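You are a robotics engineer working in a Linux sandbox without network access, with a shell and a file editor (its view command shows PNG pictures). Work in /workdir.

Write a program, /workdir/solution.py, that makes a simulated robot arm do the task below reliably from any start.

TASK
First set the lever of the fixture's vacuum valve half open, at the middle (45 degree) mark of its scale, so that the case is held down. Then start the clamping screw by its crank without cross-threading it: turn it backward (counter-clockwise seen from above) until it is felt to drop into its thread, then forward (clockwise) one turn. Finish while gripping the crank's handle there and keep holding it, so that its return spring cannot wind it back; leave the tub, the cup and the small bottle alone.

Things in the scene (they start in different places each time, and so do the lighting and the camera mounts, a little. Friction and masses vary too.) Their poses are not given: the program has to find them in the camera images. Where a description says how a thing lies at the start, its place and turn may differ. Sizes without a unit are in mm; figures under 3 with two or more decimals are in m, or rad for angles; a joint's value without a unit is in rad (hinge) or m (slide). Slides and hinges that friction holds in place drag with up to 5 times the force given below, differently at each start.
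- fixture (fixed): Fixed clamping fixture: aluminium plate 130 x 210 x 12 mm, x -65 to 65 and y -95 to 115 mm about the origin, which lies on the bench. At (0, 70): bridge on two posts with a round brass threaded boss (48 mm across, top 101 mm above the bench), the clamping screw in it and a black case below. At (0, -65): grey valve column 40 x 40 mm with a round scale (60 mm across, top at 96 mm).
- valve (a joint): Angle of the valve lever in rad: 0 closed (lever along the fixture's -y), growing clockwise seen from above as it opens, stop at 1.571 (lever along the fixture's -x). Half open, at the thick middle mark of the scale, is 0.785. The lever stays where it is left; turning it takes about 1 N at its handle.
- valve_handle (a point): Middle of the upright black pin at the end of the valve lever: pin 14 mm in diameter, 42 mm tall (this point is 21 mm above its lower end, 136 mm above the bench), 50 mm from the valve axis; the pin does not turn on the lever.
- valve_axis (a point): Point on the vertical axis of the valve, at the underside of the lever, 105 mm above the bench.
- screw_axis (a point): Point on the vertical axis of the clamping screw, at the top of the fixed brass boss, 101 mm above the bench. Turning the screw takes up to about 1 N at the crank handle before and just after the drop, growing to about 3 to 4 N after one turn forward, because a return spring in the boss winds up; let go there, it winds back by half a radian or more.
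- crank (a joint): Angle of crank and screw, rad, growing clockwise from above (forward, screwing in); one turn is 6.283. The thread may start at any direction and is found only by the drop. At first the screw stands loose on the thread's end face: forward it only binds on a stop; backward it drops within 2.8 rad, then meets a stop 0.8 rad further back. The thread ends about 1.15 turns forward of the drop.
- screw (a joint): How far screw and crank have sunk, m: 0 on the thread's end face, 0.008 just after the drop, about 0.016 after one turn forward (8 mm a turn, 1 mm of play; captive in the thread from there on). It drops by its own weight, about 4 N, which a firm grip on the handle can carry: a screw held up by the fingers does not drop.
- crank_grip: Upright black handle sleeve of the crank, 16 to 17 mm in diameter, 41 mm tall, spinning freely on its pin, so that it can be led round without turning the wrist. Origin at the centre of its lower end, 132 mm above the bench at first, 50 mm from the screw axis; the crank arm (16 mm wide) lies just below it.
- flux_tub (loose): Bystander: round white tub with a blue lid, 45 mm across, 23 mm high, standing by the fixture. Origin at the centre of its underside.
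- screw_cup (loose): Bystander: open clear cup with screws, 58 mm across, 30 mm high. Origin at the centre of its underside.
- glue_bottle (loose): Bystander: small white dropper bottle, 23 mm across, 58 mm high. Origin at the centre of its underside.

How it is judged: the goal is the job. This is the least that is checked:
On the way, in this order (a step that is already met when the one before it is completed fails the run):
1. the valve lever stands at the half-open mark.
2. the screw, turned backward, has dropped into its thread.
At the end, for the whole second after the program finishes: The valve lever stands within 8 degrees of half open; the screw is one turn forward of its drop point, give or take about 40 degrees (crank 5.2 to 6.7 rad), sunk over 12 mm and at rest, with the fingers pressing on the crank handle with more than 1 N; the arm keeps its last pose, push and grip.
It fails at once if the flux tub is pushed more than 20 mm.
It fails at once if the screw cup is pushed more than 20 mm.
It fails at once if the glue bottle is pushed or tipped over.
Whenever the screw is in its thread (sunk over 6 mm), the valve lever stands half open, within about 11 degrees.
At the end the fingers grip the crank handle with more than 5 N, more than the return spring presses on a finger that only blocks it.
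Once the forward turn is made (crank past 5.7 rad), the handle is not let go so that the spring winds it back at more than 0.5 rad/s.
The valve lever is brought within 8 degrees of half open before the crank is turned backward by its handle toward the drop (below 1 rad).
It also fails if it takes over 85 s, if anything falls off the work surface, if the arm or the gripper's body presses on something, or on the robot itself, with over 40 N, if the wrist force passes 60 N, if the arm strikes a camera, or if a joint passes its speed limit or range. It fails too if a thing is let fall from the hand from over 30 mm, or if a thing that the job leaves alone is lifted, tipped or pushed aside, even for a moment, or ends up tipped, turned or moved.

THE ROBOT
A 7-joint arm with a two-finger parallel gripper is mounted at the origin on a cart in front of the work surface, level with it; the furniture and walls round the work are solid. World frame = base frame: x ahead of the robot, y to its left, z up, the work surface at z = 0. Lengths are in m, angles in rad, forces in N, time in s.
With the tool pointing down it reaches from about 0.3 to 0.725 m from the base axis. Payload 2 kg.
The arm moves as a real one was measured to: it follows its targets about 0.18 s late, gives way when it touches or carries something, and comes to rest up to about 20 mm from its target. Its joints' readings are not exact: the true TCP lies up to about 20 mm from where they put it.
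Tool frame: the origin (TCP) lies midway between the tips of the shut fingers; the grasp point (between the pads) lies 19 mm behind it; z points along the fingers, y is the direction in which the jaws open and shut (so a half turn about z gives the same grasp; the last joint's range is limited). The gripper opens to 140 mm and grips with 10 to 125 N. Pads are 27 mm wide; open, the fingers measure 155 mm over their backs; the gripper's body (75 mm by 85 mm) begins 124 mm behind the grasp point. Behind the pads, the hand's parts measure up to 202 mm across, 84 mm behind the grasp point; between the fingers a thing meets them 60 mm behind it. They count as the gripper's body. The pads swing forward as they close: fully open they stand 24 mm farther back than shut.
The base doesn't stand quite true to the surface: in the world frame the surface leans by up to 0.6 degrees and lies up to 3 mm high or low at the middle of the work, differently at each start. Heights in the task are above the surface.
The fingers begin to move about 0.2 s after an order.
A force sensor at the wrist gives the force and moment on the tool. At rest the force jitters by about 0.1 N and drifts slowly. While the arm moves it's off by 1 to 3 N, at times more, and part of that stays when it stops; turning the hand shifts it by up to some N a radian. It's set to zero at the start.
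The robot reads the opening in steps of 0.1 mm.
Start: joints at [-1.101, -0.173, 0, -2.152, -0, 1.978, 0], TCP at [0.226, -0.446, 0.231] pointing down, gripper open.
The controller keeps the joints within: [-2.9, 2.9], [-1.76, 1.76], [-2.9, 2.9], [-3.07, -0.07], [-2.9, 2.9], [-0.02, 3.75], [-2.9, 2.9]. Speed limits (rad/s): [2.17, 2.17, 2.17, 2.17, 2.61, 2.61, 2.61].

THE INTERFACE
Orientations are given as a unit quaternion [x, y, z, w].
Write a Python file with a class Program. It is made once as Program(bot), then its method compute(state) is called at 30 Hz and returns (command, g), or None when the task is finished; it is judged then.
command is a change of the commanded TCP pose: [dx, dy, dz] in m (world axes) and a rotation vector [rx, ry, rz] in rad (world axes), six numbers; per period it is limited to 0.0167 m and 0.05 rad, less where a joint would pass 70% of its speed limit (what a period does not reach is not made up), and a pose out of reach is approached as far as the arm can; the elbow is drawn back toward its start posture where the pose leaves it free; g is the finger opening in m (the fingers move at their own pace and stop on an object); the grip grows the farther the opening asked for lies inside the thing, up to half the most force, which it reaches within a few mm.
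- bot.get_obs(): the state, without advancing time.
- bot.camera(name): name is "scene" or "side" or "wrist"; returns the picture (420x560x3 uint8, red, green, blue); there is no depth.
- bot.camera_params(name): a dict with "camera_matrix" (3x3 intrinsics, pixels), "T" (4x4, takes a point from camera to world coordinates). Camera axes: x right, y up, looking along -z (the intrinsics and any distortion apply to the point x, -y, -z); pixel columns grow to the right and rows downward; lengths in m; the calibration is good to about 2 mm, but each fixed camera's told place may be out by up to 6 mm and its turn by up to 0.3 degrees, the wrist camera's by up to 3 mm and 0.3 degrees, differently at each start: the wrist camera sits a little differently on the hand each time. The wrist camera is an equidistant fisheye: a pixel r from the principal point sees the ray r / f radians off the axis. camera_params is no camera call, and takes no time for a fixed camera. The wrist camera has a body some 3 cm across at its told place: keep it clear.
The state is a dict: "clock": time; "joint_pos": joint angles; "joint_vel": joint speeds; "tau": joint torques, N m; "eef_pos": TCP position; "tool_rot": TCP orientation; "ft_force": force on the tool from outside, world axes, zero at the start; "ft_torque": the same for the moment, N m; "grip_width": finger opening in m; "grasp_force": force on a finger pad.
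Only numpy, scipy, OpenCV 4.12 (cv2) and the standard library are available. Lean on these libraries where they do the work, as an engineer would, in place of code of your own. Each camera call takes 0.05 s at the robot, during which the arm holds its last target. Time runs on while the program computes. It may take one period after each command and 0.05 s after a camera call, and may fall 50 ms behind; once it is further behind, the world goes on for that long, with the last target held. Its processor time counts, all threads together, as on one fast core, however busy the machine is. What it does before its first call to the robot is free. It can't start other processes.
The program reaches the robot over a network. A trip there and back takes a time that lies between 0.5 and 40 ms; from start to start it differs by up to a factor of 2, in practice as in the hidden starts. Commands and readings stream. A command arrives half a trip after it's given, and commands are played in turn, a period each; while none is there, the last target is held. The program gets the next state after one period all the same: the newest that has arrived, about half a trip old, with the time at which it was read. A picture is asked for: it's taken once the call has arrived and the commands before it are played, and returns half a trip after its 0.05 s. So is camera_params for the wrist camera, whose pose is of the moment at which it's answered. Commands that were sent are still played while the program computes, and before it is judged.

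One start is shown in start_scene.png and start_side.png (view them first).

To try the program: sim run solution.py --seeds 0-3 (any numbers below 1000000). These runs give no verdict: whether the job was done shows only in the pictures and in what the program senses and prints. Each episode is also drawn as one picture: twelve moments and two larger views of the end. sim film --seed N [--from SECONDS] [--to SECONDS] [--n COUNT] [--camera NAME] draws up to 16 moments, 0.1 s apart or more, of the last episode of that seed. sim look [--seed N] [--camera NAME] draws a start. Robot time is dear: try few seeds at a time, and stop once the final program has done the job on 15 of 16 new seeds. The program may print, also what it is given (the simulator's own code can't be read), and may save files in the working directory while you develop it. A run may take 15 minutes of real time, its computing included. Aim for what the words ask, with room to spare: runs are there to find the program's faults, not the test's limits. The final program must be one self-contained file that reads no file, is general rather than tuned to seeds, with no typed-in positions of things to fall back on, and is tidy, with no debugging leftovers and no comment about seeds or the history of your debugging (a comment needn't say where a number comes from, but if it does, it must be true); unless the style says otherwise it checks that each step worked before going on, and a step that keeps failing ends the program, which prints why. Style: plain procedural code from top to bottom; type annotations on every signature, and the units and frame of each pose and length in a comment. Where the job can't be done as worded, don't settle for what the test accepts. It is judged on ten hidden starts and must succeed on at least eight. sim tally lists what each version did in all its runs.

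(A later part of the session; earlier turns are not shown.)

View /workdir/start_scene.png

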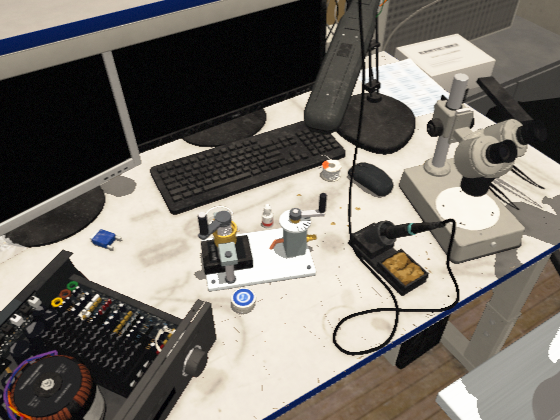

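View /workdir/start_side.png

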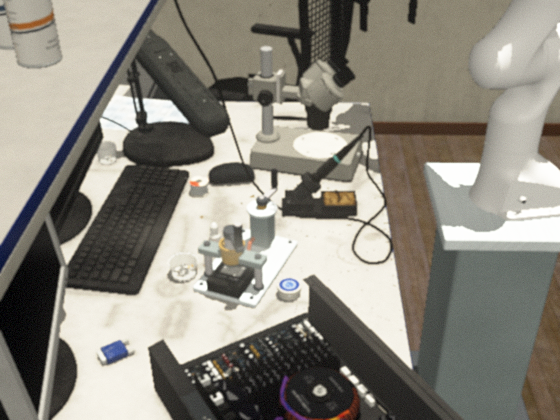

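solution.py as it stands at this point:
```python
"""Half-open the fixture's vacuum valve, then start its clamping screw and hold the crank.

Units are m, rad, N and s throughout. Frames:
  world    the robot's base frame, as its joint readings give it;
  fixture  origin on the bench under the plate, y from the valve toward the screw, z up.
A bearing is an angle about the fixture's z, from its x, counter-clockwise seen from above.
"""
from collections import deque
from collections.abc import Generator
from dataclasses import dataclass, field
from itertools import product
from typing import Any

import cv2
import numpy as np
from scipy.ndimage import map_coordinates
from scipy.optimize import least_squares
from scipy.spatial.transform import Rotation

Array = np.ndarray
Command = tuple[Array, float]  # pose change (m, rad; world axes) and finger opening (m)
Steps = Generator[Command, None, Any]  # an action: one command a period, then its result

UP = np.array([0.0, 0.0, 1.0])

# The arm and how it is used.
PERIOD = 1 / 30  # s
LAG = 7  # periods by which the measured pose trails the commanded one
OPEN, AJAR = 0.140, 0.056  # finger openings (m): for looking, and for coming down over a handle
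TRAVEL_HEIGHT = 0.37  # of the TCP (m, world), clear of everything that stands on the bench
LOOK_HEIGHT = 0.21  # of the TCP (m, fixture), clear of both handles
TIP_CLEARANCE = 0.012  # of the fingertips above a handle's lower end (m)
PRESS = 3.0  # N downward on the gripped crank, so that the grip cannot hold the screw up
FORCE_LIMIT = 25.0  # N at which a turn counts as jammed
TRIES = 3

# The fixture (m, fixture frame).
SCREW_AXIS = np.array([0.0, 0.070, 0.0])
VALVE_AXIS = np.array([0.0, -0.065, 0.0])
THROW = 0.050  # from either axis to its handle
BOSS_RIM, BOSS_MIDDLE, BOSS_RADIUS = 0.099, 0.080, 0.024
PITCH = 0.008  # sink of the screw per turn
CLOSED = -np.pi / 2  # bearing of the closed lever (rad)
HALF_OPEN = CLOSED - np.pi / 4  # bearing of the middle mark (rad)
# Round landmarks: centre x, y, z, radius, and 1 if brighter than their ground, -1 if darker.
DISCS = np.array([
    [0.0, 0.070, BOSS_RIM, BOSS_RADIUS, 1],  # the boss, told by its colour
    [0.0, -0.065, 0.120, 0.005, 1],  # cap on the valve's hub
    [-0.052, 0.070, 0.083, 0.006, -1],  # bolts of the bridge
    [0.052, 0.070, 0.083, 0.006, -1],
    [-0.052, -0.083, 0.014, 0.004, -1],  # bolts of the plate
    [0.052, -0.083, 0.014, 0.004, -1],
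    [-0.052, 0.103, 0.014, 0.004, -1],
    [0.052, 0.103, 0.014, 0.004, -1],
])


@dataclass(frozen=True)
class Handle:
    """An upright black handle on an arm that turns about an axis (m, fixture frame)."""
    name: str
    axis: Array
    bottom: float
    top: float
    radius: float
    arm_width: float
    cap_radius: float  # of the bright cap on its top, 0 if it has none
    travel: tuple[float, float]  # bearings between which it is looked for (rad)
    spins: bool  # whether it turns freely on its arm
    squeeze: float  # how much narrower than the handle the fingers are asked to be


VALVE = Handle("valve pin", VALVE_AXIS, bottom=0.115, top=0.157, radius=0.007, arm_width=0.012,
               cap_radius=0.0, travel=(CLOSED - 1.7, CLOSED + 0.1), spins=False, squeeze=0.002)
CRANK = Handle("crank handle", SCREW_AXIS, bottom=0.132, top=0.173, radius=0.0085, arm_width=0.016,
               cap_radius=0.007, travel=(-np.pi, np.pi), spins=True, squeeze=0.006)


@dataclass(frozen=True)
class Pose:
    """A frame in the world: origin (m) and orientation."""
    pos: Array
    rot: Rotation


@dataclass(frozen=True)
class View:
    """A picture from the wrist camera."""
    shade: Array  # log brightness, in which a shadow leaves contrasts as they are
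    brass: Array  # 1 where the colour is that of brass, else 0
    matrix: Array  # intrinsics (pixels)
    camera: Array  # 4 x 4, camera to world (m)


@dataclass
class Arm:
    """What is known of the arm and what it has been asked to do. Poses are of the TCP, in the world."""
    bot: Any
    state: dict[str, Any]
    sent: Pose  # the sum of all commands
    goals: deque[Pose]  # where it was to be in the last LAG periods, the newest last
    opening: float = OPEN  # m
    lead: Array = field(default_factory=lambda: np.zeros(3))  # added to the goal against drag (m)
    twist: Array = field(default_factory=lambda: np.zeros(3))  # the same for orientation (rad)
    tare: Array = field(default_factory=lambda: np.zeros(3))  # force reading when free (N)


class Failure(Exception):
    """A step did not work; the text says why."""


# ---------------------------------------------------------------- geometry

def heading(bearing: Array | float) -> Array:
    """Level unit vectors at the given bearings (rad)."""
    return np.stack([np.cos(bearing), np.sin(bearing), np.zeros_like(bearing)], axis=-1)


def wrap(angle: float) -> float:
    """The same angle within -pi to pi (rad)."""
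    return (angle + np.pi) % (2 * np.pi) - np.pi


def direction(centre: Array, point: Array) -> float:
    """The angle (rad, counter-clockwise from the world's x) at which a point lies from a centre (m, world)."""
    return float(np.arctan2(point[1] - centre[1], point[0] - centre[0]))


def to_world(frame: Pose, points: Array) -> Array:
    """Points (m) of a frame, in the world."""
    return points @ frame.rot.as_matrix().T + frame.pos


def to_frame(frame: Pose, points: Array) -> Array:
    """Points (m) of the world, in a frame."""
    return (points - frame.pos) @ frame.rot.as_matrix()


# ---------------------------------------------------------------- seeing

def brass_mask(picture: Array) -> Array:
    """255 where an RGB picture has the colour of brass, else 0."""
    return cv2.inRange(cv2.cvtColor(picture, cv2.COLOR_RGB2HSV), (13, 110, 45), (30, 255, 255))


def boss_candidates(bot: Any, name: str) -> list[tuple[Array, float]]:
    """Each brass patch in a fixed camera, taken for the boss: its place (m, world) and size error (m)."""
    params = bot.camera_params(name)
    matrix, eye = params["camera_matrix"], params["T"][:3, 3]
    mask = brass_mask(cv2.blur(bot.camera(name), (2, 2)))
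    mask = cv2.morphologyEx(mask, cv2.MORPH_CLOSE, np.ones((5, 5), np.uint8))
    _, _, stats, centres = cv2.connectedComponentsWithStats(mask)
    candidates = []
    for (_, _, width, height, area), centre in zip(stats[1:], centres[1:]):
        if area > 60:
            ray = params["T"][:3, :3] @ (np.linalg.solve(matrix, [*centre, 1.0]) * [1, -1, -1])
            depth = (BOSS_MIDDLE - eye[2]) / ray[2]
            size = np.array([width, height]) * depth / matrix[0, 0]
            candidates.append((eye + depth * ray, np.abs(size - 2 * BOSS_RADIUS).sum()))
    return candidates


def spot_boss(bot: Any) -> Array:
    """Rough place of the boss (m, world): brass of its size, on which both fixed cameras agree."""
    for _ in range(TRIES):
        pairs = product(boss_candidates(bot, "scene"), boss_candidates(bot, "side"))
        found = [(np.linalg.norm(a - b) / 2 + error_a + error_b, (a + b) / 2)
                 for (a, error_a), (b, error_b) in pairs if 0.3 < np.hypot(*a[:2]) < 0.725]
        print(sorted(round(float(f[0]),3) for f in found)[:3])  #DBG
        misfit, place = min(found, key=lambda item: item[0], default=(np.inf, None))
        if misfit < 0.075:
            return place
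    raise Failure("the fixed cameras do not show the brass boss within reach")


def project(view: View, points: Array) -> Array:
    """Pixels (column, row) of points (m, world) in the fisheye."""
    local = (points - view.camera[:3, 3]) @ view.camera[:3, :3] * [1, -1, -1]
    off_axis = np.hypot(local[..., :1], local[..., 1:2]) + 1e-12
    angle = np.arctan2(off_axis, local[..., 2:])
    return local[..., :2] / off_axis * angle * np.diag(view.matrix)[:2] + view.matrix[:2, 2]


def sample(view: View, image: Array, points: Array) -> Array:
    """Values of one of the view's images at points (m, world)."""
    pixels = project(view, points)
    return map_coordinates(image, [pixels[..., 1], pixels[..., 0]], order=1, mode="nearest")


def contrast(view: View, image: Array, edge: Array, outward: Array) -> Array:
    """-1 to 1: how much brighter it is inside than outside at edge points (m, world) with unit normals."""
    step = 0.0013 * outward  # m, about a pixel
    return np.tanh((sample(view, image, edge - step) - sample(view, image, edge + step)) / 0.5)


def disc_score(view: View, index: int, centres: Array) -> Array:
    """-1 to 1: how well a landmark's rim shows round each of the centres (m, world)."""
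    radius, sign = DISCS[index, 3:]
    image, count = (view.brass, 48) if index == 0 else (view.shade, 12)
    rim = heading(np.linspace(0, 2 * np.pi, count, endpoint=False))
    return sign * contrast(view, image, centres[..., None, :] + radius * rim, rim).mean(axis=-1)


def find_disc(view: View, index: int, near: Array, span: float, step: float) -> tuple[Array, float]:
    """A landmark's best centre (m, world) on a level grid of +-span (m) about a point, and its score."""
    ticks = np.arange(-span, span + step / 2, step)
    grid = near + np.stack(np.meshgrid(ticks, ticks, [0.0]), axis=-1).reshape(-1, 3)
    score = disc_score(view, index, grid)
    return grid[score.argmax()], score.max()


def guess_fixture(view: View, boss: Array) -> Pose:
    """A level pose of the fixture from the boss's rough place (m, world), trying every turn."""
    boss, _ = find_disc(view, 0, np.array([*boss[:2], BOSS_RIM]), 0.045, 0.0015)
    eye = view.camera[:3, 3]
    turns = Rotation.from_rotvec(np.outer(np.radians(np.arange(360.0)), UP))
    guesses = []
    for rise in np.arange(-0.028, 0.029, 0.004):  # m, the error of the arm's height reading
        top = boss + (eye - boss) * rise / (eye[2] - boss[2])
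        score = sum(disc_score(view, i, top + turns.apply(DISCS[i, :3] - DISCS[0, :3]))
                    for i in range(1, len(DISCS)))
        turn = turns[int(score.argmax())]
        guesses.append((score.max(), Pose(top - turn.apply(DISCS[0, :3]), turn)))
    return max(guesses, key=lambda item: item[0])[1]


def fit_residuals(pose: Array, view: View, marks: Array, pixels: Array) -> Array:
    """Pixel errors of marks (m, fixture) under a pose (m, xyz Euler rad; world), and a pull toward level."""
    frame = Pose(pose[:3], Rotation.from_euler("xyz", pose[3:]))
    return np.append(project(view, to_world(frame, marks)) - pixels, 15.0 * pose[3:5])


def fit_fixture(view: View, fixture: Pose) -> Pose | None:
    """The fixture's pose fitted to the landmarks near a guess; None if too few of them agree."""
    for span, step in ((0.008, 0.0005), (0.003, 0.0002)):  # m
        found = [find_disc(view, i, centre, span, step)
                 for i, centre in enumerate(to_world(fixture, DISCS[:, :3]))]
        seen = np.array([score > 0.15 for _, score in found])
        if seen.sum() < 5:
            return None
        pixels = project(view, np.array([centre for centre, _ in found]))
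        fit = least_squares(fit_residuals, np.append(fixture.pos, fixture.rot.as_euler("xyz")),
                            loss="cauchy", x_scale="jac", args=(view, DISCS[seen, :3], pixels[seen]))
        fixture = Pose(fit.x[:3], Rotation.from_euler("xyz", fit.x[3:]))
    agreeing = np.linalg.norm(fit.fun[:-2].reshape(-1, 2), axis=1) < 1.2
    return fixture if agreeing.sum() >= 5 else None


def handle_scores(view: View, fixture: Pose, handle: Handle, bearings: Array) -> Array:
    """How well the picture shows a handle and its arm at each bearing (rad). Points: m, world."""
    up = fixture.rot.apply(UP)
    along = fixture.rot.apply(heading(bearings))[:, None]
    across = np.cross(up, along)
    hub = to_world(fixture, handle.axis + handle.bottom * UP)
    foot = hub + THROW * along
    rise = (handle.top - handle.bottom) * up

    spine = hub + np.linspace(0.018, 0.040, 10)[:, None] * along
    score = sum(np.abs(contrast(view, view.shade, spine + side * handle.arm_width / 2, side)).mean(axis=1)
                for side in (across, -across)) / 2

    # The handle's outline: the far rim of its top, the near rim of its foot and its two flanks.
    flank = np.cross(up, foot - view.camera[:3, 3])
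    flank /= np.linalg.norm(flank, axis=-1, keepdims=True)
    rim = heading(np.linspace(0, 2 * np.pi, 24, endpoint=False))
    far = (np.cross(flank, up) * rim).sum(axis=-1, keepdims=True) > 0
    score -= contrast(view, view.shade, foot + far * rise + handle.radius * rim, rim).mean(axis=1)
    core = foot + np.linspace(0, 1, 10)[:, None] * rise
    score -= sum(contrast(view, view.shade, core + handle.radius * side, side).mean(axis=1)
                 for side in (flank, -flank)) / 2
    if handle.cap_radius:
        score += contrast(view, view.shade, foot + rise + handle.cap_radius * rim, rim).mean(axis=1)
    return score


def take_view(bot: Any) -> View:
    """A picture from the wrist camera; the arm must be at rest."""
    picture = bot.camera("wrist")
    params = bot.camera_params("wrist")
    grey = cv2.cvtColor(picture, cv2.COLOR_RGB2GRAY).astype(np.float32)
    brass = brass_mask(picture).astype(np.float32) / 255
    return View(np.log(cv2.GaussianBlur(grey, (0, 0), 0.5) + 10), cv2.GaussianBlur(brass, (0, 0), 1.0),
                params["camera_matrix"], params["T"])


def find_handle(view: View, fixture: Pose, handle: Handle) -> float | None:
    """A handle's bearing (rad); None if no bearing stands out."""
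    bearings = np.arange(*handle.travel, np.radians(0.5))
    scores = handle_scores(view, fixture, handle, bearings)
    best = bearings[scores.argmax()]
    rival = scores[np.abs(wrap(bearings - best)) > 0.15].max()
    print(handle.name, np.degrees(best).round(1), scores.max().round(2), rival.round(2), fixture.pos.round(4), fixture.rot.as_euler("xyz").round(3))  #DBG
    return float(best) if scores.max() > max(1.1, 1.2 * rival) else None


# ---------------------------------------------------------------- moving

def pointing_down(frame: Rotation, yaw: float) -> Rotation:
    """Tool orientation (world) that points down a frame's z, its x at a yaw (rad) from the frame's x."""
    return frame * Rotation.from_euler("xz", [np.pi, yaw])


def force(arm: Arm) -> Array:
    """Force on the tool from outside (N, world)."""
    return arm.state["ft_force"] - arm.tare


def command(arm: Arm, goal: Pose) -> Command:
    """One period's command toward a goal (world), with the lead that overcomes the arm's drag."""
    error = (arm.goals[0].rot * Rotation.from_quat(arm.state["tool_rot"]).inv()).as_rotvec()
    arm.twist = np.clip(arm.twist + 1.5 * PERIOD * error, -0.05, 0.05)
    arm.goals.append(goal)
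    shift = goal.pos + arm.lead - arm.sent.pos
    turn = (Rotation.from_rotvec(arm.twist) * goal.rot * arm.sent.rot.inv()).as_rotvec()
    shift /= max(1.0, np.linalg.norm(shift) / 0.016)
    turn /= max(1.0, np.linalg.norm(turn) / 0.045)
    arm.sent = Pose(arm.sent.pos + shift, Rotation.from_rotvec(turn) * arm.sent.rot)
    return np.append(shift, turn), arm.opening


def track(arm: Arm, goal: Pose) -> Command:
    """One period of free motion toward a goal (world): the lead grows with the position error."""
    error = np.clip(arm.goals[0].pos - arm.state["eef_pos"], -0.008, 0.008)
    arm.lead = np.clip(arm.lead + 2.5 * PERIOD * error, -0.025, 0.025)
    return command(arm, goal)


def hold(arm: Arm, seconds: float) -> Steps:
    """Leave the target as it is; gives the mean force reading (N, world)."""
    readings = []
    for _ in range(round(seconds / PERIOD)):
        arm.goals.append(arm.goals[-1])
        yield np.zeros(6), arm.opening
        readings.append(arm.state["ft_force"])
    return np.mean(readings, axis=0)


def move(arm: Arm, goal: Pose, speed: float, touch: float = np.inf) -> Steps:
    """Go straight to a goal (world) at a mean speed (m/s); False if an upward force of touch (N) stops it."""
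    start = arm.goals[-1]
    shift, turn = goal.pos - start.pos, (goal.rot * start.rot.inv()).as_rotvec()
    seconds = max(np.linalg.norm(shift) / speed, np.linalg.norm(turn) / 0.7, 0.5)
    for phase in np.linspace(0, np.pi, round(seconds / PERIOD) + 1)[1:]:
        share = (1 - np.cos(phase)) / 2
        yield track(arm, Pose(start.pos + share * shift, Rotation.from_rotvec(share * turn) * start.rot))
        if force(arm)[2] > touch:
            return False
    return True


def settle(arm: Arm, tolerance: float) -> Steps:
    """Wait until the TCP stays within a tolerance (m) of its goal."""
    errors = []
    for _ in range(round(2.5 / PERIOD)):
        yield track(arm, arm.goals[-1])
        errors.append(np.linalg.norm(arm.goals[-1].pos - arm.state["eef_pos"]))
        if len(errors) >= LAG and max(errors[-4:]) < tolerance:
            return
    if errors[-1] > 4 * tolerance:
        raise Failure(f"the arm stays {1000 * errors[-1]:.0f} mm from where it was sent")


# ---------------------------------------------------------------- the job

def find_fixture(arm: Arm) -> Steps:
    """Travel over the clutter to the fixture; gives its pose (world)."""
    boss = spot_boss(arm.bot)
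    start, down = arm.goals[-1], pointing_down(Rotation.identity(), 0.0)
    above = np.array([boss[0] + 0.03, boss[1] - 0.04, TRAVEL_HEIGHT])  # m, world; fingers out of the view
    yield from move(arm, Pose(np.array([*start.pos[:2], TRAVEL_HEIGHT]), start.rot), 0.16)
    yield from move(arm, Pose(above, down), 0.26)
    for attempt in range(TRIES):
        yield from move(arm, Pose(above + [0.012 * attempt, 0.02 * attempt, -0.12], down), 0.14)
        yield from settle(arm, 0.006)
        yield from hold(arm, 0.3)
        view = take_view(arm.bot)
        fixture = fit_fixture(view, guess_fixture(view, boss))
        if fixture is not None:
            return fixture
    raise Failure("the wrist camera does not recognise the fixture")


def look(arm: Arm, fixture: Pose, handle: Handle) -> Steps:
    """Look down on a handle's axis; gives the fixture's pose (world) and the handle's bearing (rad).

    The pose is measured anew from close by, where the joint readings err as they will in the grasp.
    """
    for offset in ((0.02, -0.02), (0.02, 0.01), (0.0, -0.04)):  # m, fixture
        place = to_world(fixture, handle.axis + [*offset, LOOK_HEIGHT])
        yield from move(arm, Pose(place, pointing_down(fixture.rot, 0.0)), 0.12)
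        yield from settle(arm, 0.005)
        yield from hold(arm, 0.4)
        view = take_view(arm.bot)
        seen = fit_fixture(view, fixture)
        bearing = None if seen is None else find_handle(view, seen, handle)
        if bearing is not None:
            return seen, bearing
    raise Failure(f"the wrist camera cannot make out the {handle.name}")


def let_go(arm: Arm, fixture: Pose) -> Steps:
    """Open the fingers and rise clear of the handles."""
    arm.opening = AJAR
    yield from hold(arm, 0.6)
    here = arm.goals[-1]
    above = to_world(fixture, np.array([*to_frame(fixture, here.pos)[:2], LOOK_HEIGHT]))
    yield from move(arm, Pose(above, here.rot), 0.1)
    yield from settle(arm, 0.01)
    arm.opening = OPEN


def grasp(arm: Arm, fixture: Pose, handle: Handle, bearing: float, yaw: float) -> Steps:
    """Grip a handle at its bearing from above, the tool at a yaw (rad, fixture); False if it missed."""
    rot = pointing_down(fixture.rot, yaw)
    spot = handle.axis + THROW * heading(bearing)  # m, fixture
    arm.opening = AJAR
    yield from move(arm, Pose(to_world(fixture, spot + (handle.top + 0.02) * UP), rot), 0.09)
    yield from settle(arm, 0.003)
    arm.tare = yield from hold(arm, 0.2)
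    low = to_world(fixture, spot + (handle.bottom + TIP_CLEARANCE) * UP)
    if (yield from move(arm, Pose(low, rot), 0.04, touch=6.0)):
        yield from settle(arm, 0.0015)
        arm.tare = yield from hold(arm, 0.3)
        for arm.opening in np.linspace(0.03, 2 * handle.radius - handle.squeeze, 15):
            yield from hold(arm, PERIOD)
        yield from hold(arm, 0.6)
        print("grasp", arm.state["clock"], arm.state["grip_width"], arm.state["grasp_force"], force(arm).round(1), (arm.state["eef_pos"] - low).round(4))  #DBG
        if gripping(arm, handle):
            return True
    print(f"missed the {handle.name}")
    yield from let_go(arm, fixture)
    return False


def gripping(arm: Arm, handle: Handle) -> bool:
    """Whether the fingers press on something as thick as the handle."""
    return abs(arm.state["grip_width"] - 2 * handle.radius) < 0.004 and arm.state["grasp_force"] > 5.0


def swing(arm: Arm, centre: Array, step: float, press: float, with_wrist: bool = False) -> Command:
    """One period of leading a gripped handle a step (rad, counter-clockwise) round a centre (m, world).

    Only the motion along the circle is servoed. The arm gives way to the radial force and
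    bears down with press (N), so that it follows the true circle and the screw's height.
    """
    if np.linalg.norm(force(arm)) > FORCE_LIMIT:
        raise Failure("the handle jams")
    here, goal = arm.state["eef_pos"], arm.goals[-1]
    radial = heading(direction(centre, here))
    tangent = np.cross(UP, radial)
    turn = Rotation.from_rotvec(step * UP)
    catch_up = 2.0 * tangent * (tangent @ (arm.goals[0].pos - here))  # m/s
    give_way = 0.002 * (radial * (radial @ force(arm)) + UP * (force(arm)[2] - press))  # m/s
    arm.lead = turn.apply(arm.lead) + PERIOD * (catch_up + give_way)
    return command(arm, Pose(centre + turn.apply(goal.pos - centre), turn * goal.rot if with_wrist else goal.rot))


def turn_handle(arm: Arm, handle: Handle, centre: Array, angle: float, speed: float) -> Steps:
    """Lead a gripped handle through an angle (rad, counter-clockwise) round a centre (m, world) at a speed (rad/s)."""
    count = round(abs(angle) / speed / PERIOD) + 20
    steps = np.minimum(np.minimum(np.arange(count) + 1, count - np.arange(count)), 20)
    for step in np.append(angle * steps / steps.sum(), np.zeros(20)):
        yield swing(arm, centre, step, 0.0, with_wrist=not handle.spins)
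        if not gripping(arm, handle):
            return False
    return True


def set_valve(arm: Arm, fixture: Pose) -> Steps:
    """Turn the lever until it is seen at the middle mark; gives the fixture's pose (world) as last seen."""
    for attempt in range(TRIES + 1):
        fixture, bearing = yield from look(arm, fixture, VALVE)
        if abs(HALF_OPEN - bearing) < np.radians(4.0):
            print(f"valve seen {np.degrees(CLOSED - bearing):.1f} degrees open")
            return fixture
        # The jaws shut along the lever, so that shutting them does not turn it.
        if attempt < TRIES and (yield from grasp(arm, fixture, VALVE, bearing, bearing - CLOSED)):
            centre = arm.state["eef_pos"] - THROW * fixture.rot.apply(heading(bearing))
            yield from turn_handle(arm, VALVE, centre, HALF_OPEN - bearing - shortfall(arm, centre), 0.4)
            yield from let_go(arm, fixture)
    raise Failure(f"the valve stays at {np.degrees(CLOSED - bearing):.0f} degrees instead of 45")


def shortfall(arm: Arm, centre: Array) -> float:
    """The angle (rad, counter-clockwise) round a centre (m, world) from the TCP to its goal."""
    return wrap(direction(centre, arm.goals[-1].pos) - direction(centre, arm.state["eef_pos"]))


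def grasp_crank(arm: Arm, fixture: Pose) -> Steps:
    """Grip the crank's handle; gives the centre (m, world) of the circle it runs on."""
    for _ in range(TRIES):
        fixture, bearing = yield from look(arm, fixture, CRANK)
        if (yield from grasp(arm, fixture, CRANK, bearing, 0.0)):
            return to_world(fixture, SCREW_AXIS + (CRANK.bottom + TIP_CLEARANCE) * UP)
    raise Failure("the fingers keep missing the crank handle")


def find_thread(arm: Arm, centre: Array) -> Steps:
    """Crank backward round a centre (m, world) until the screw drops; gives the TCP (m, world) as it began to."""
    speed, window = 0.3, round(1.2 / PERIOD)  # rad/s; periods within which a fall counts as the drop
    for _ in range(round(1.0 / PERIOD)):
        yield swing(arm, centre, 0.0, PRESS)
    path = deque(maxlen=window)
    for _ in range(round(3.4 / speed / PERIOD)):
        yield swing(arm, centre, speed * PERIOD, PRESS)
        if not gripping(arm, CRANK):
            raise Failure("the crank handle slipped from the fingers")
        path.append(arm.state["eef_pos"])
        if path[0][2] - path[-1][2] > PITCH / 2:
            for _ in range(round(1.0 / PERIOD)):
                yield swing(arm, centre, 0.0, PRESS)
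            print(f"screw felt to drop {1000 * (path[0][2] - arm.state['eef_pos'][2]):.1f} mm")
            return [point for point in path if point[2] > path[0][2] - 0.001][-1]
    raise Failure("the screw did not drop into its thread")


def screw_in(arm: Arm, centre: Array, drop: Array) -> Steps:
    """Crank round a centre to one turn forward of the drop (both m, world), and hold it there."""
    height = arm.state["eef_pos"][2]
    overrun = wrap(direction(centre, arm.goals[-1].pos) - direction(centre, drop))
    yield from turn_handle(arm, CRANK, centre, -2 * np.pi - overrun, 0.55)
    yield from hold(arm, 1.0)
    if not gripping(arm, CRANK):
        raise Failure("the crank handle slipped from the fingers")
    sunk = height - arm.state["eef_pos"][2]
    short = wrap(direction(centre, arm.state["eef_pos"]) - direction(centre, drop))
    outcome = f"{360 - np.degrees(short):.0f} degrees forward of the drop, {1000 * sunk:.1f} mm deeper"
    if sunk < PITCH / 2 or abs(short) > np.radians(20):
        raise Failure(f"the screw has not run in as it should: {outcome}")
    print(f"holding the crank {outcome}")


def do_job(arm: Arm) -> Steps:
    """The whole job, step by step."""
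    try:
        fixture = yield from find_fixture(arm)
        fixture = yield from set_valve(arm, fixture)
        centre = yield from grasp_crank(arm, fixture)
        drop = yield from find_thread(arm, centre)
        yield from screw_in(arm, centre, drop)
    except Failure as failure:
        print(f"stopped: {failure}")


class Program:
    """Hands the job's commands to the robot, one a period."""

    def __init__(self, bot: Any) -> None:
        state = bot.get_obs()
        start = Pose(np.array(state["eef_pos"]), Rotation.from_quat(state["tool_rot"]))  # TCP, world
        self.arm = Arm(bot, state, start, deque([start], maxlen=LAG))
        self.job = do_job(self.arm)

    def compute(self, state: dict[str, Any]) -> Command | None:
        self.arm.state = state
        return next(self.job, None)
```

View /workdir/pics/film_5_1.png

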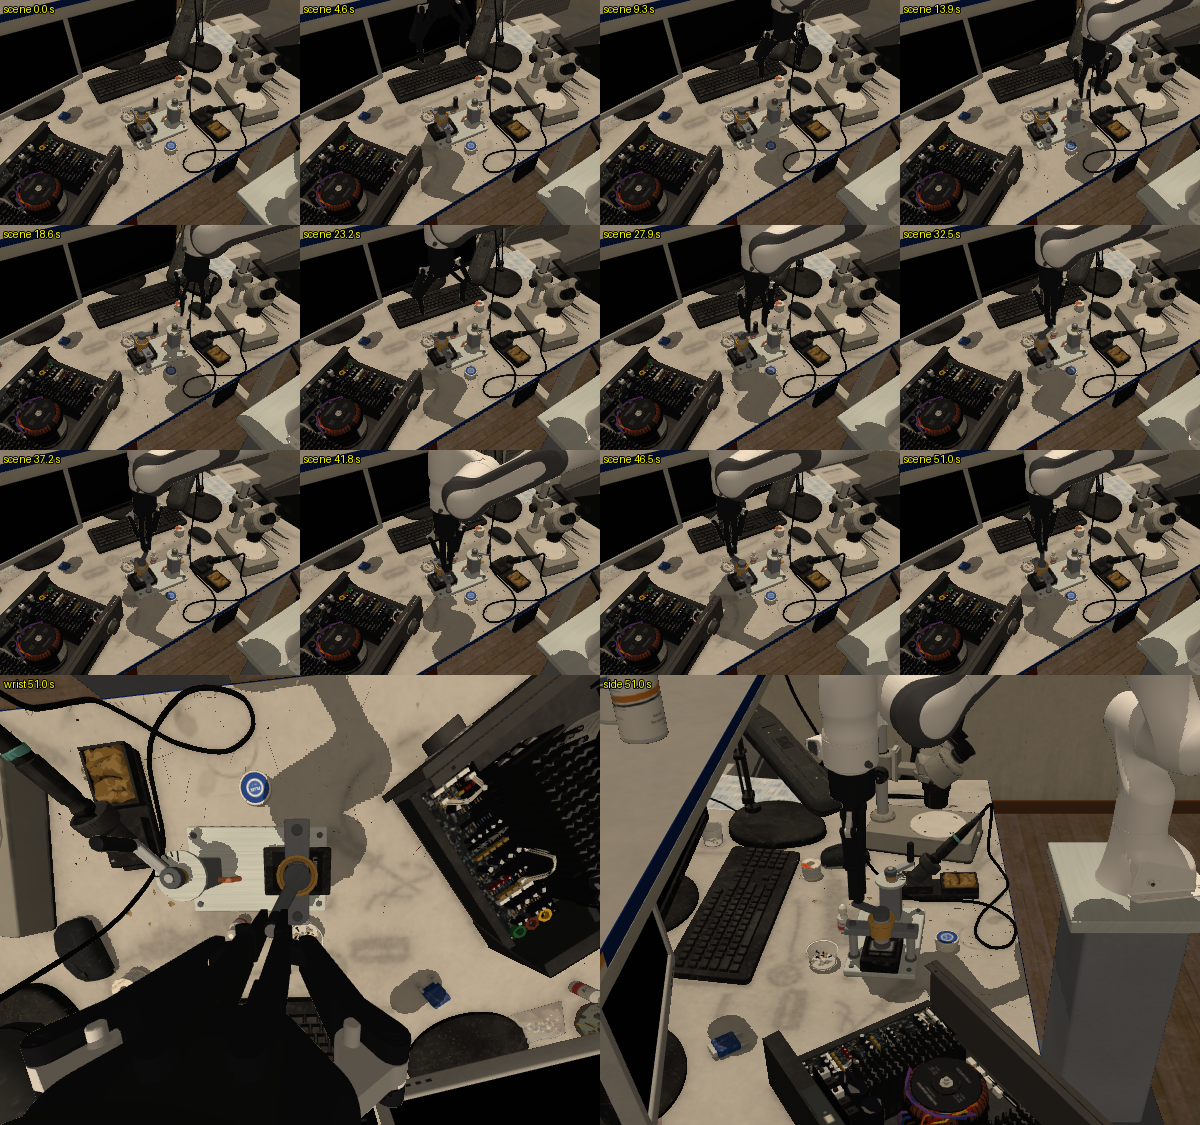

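```bash
cd /workdir; python3 - <<'E'
s=open('solution.py').read()
def rep(a,b):
    global s
    assert a in s,a
    s=s.replace(a,b)
rep('''    return abs(arm.state["grip_width"] - 2 * handle.radius) < 0.004 and arm.state["grasp_force"] > 5.0''','''    dent = 2 * handle.radius - arm.state["grip_width"]  # m; the pads are soft
    return -0.003 < dent < 0.006 and arm.state["grasp_force"] > 5.0''')
rep('''for arm.opening in np.linspace(0.03, 2 * handle.radius - handle.squeeze, 15):
''','''for opening in np.linspace(0.03, 2 * handle.radius - handle.squeeze, 15):  # m
            arm.opening = opening
''')
rep('((0.02, -0.02), (0.02, 0.01), (0.0, -0.04))','((0.005, -0.02), (0.015, 0.005), (-0.01, -0.035))')
rep('boss[0] + 0.03, boss[1] - 0.04','boss[0] + 0.01, boss[1] - 0.03')
rep('[0.012 * attempt, 0.02 * attempt','[0.01 * attempt, 0.02 * attempt')
open('solution.py','w').write(s)
E
cat solution.py tail.txt > dev.py; sim run dev.py --seeds 2-5
```

```text
seed 2: ran (52.34 s, 0.39 s of it while the program computed)
  peaks (forces smoothed over 0.04 s; joint_speed as a share of its limit): {'wrist_N': 5.45, 'joint_speed': 0.42}
  printed:
    [0.026, 0.114, 0.121]
    valve pin -95.9 1.78 1.07 [0.4901 0.2329 0.0046] [-0.005 -0.034 -0.166]
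    grasp 15.85 0.012834 21.363158226013184 [-2.1 -1.3  0.6] [ 0.0016 -0.0011  0.0007]
    valve pin -134.9 2.55 0.5 [0.4901 0.2324 0.0043] [-0.012 -0.034 -0.166]
    valve seen 44.9 degrees open
    crank handle 110.5 2.62 0.92 [0.4897 0.2354 0.0042] [ 0.007 -0.027 -0.164]
    grasp 29.4583 0.013661999999999999 61.308294557238696 [-0.7 -0.2  2.1] [-0.0004  0.001  -0.0006]
    screw felt to drop 8.0 mm
    holding the crank 361 degrees forward of the drop, 7.8 mm deeper
    data/r_9217994812.pkl
seed 3: ran (58.79 s, 0.47 s of it while the program computed)
  peaks (forces smoothed over 0.04 s; joint_speed as a share of its limit): {'wrist_N': 6.22, 'joint_speed': 0.43}
  printed:
    [0.011, 0.1, 0.155]
    valve pin -88.9 1.91 0.7 [0.5478 0.1941 0.0051] [-0.003 -0.042 -0.379]
    grasp 15.1917 0.012834 20.853808522224426 [-0.8  0.2 -1.1] [0.0012 0.0001 0.0005]
    valve pin -136.4 1.84 0.82 [0.5477 0.1941 0.0055] [-0.004 -0.038 -0.378]
    valve seen 46.4 degrees open
    crank handle 100.5 3.35 1.02 [0.548  0.196  0.0061] [ 0.006 -0.035 -0.381]
    grasp 32.9333 0.013385999999999999 60.9150590930949 [-0.4  0.3  0.2] [-0.0008  0.0014  0.0004]
    screw felt to drop 7.8 mm
    holding the crank 360 degrees forward of the drop, 7.8 mm deeper
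    data/r_9218009039.pkl
seed 4: ran (56.57 s, 0.47 s of it while the program computed)
  peaks (forces smoothed over 0.04 s; joint_speed as a share of its limit): {'wrist_N': 5.93, 'joint_speed': 0.41}
  printed:
    [0.011, 0.107, 0.14]
    valve pin -103.4 2.04 0.38 [0.4556 0.2415 0.0076] [-0.013 -0.031 -0.202]
    grasp 14.2583 0.012834 21.684624552726746 [-2.2 -0.7 -0.3] [0.0015 0.0002 0.0005]
    valve pin -134.4 2.38 0.69 [0.456  0.2415 0.0068] [-0.014 -0.031 -0.201]
    valve seen 44.4 degrees open
    crank handle 109.0 2.27 0.82 [0.4559 0.2445 0.0074] [-0.    -0.022 -0.198]
    grasp 30.725 0.013661999999999999 61.26315876674198 [-1.1 -0.6  1.5] [0.0009 0.0013 0.0005]
    screw felt to drop 7.9 mm
    holding the crank 361 degrees forward of the drop, 7.8 mm deeper
    data/r_9218007615.pkl
seed 5: ran (51.83 s, 0.41 s of it while the program computed)
  peaks (forces smoothed over 0.04 s; joint_speed as a share of its limit): {'wrist_N': 5.18, 'joint_speed': 0.42}
  printed:
    [0.022, 0.105, 0.164]
    valve pin -100.4 2.49 0.6 [0.5498 0.2522 0.003 ] [-0.013 -0.032  0.201]
    grasp 14.0667 0.012834 21.525597274303436 [ 0.7  0.3 -1.8] [0.0017 0.0009 0.0009]
    valve pin -135.4 2.37 0.66 [0.5496 0.2526 0.0028] [-0.01  -0.028  0.204]
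    valve seen 45.4 degrees open
    crank handle 131.5 3.13 0.89 [0.5489 0.2551 0.0053] [-0.004 -0.027  0.203]
    grasp 30.2 0.0138 61.380417031450634 [-1.  -0.3  0.9] [0.0018 0.0011 0.    ]
    screw felt to drop 8.0 mm
    holding the crank 361 degrees forward of the drop, 7.8 mm deeper
    data/r_9218002043.pkl
seed 2 drawn, picture: /workdir/pics/film_9_2.png
seed 3 drawn, picture: /workdir/pics/film_9_3.png
seed 4 drawn, picture: /workdir/pics/film_9_4.png
seed 5 drawn, picture: /workdir/pics/film_9_5.png
4 run
```

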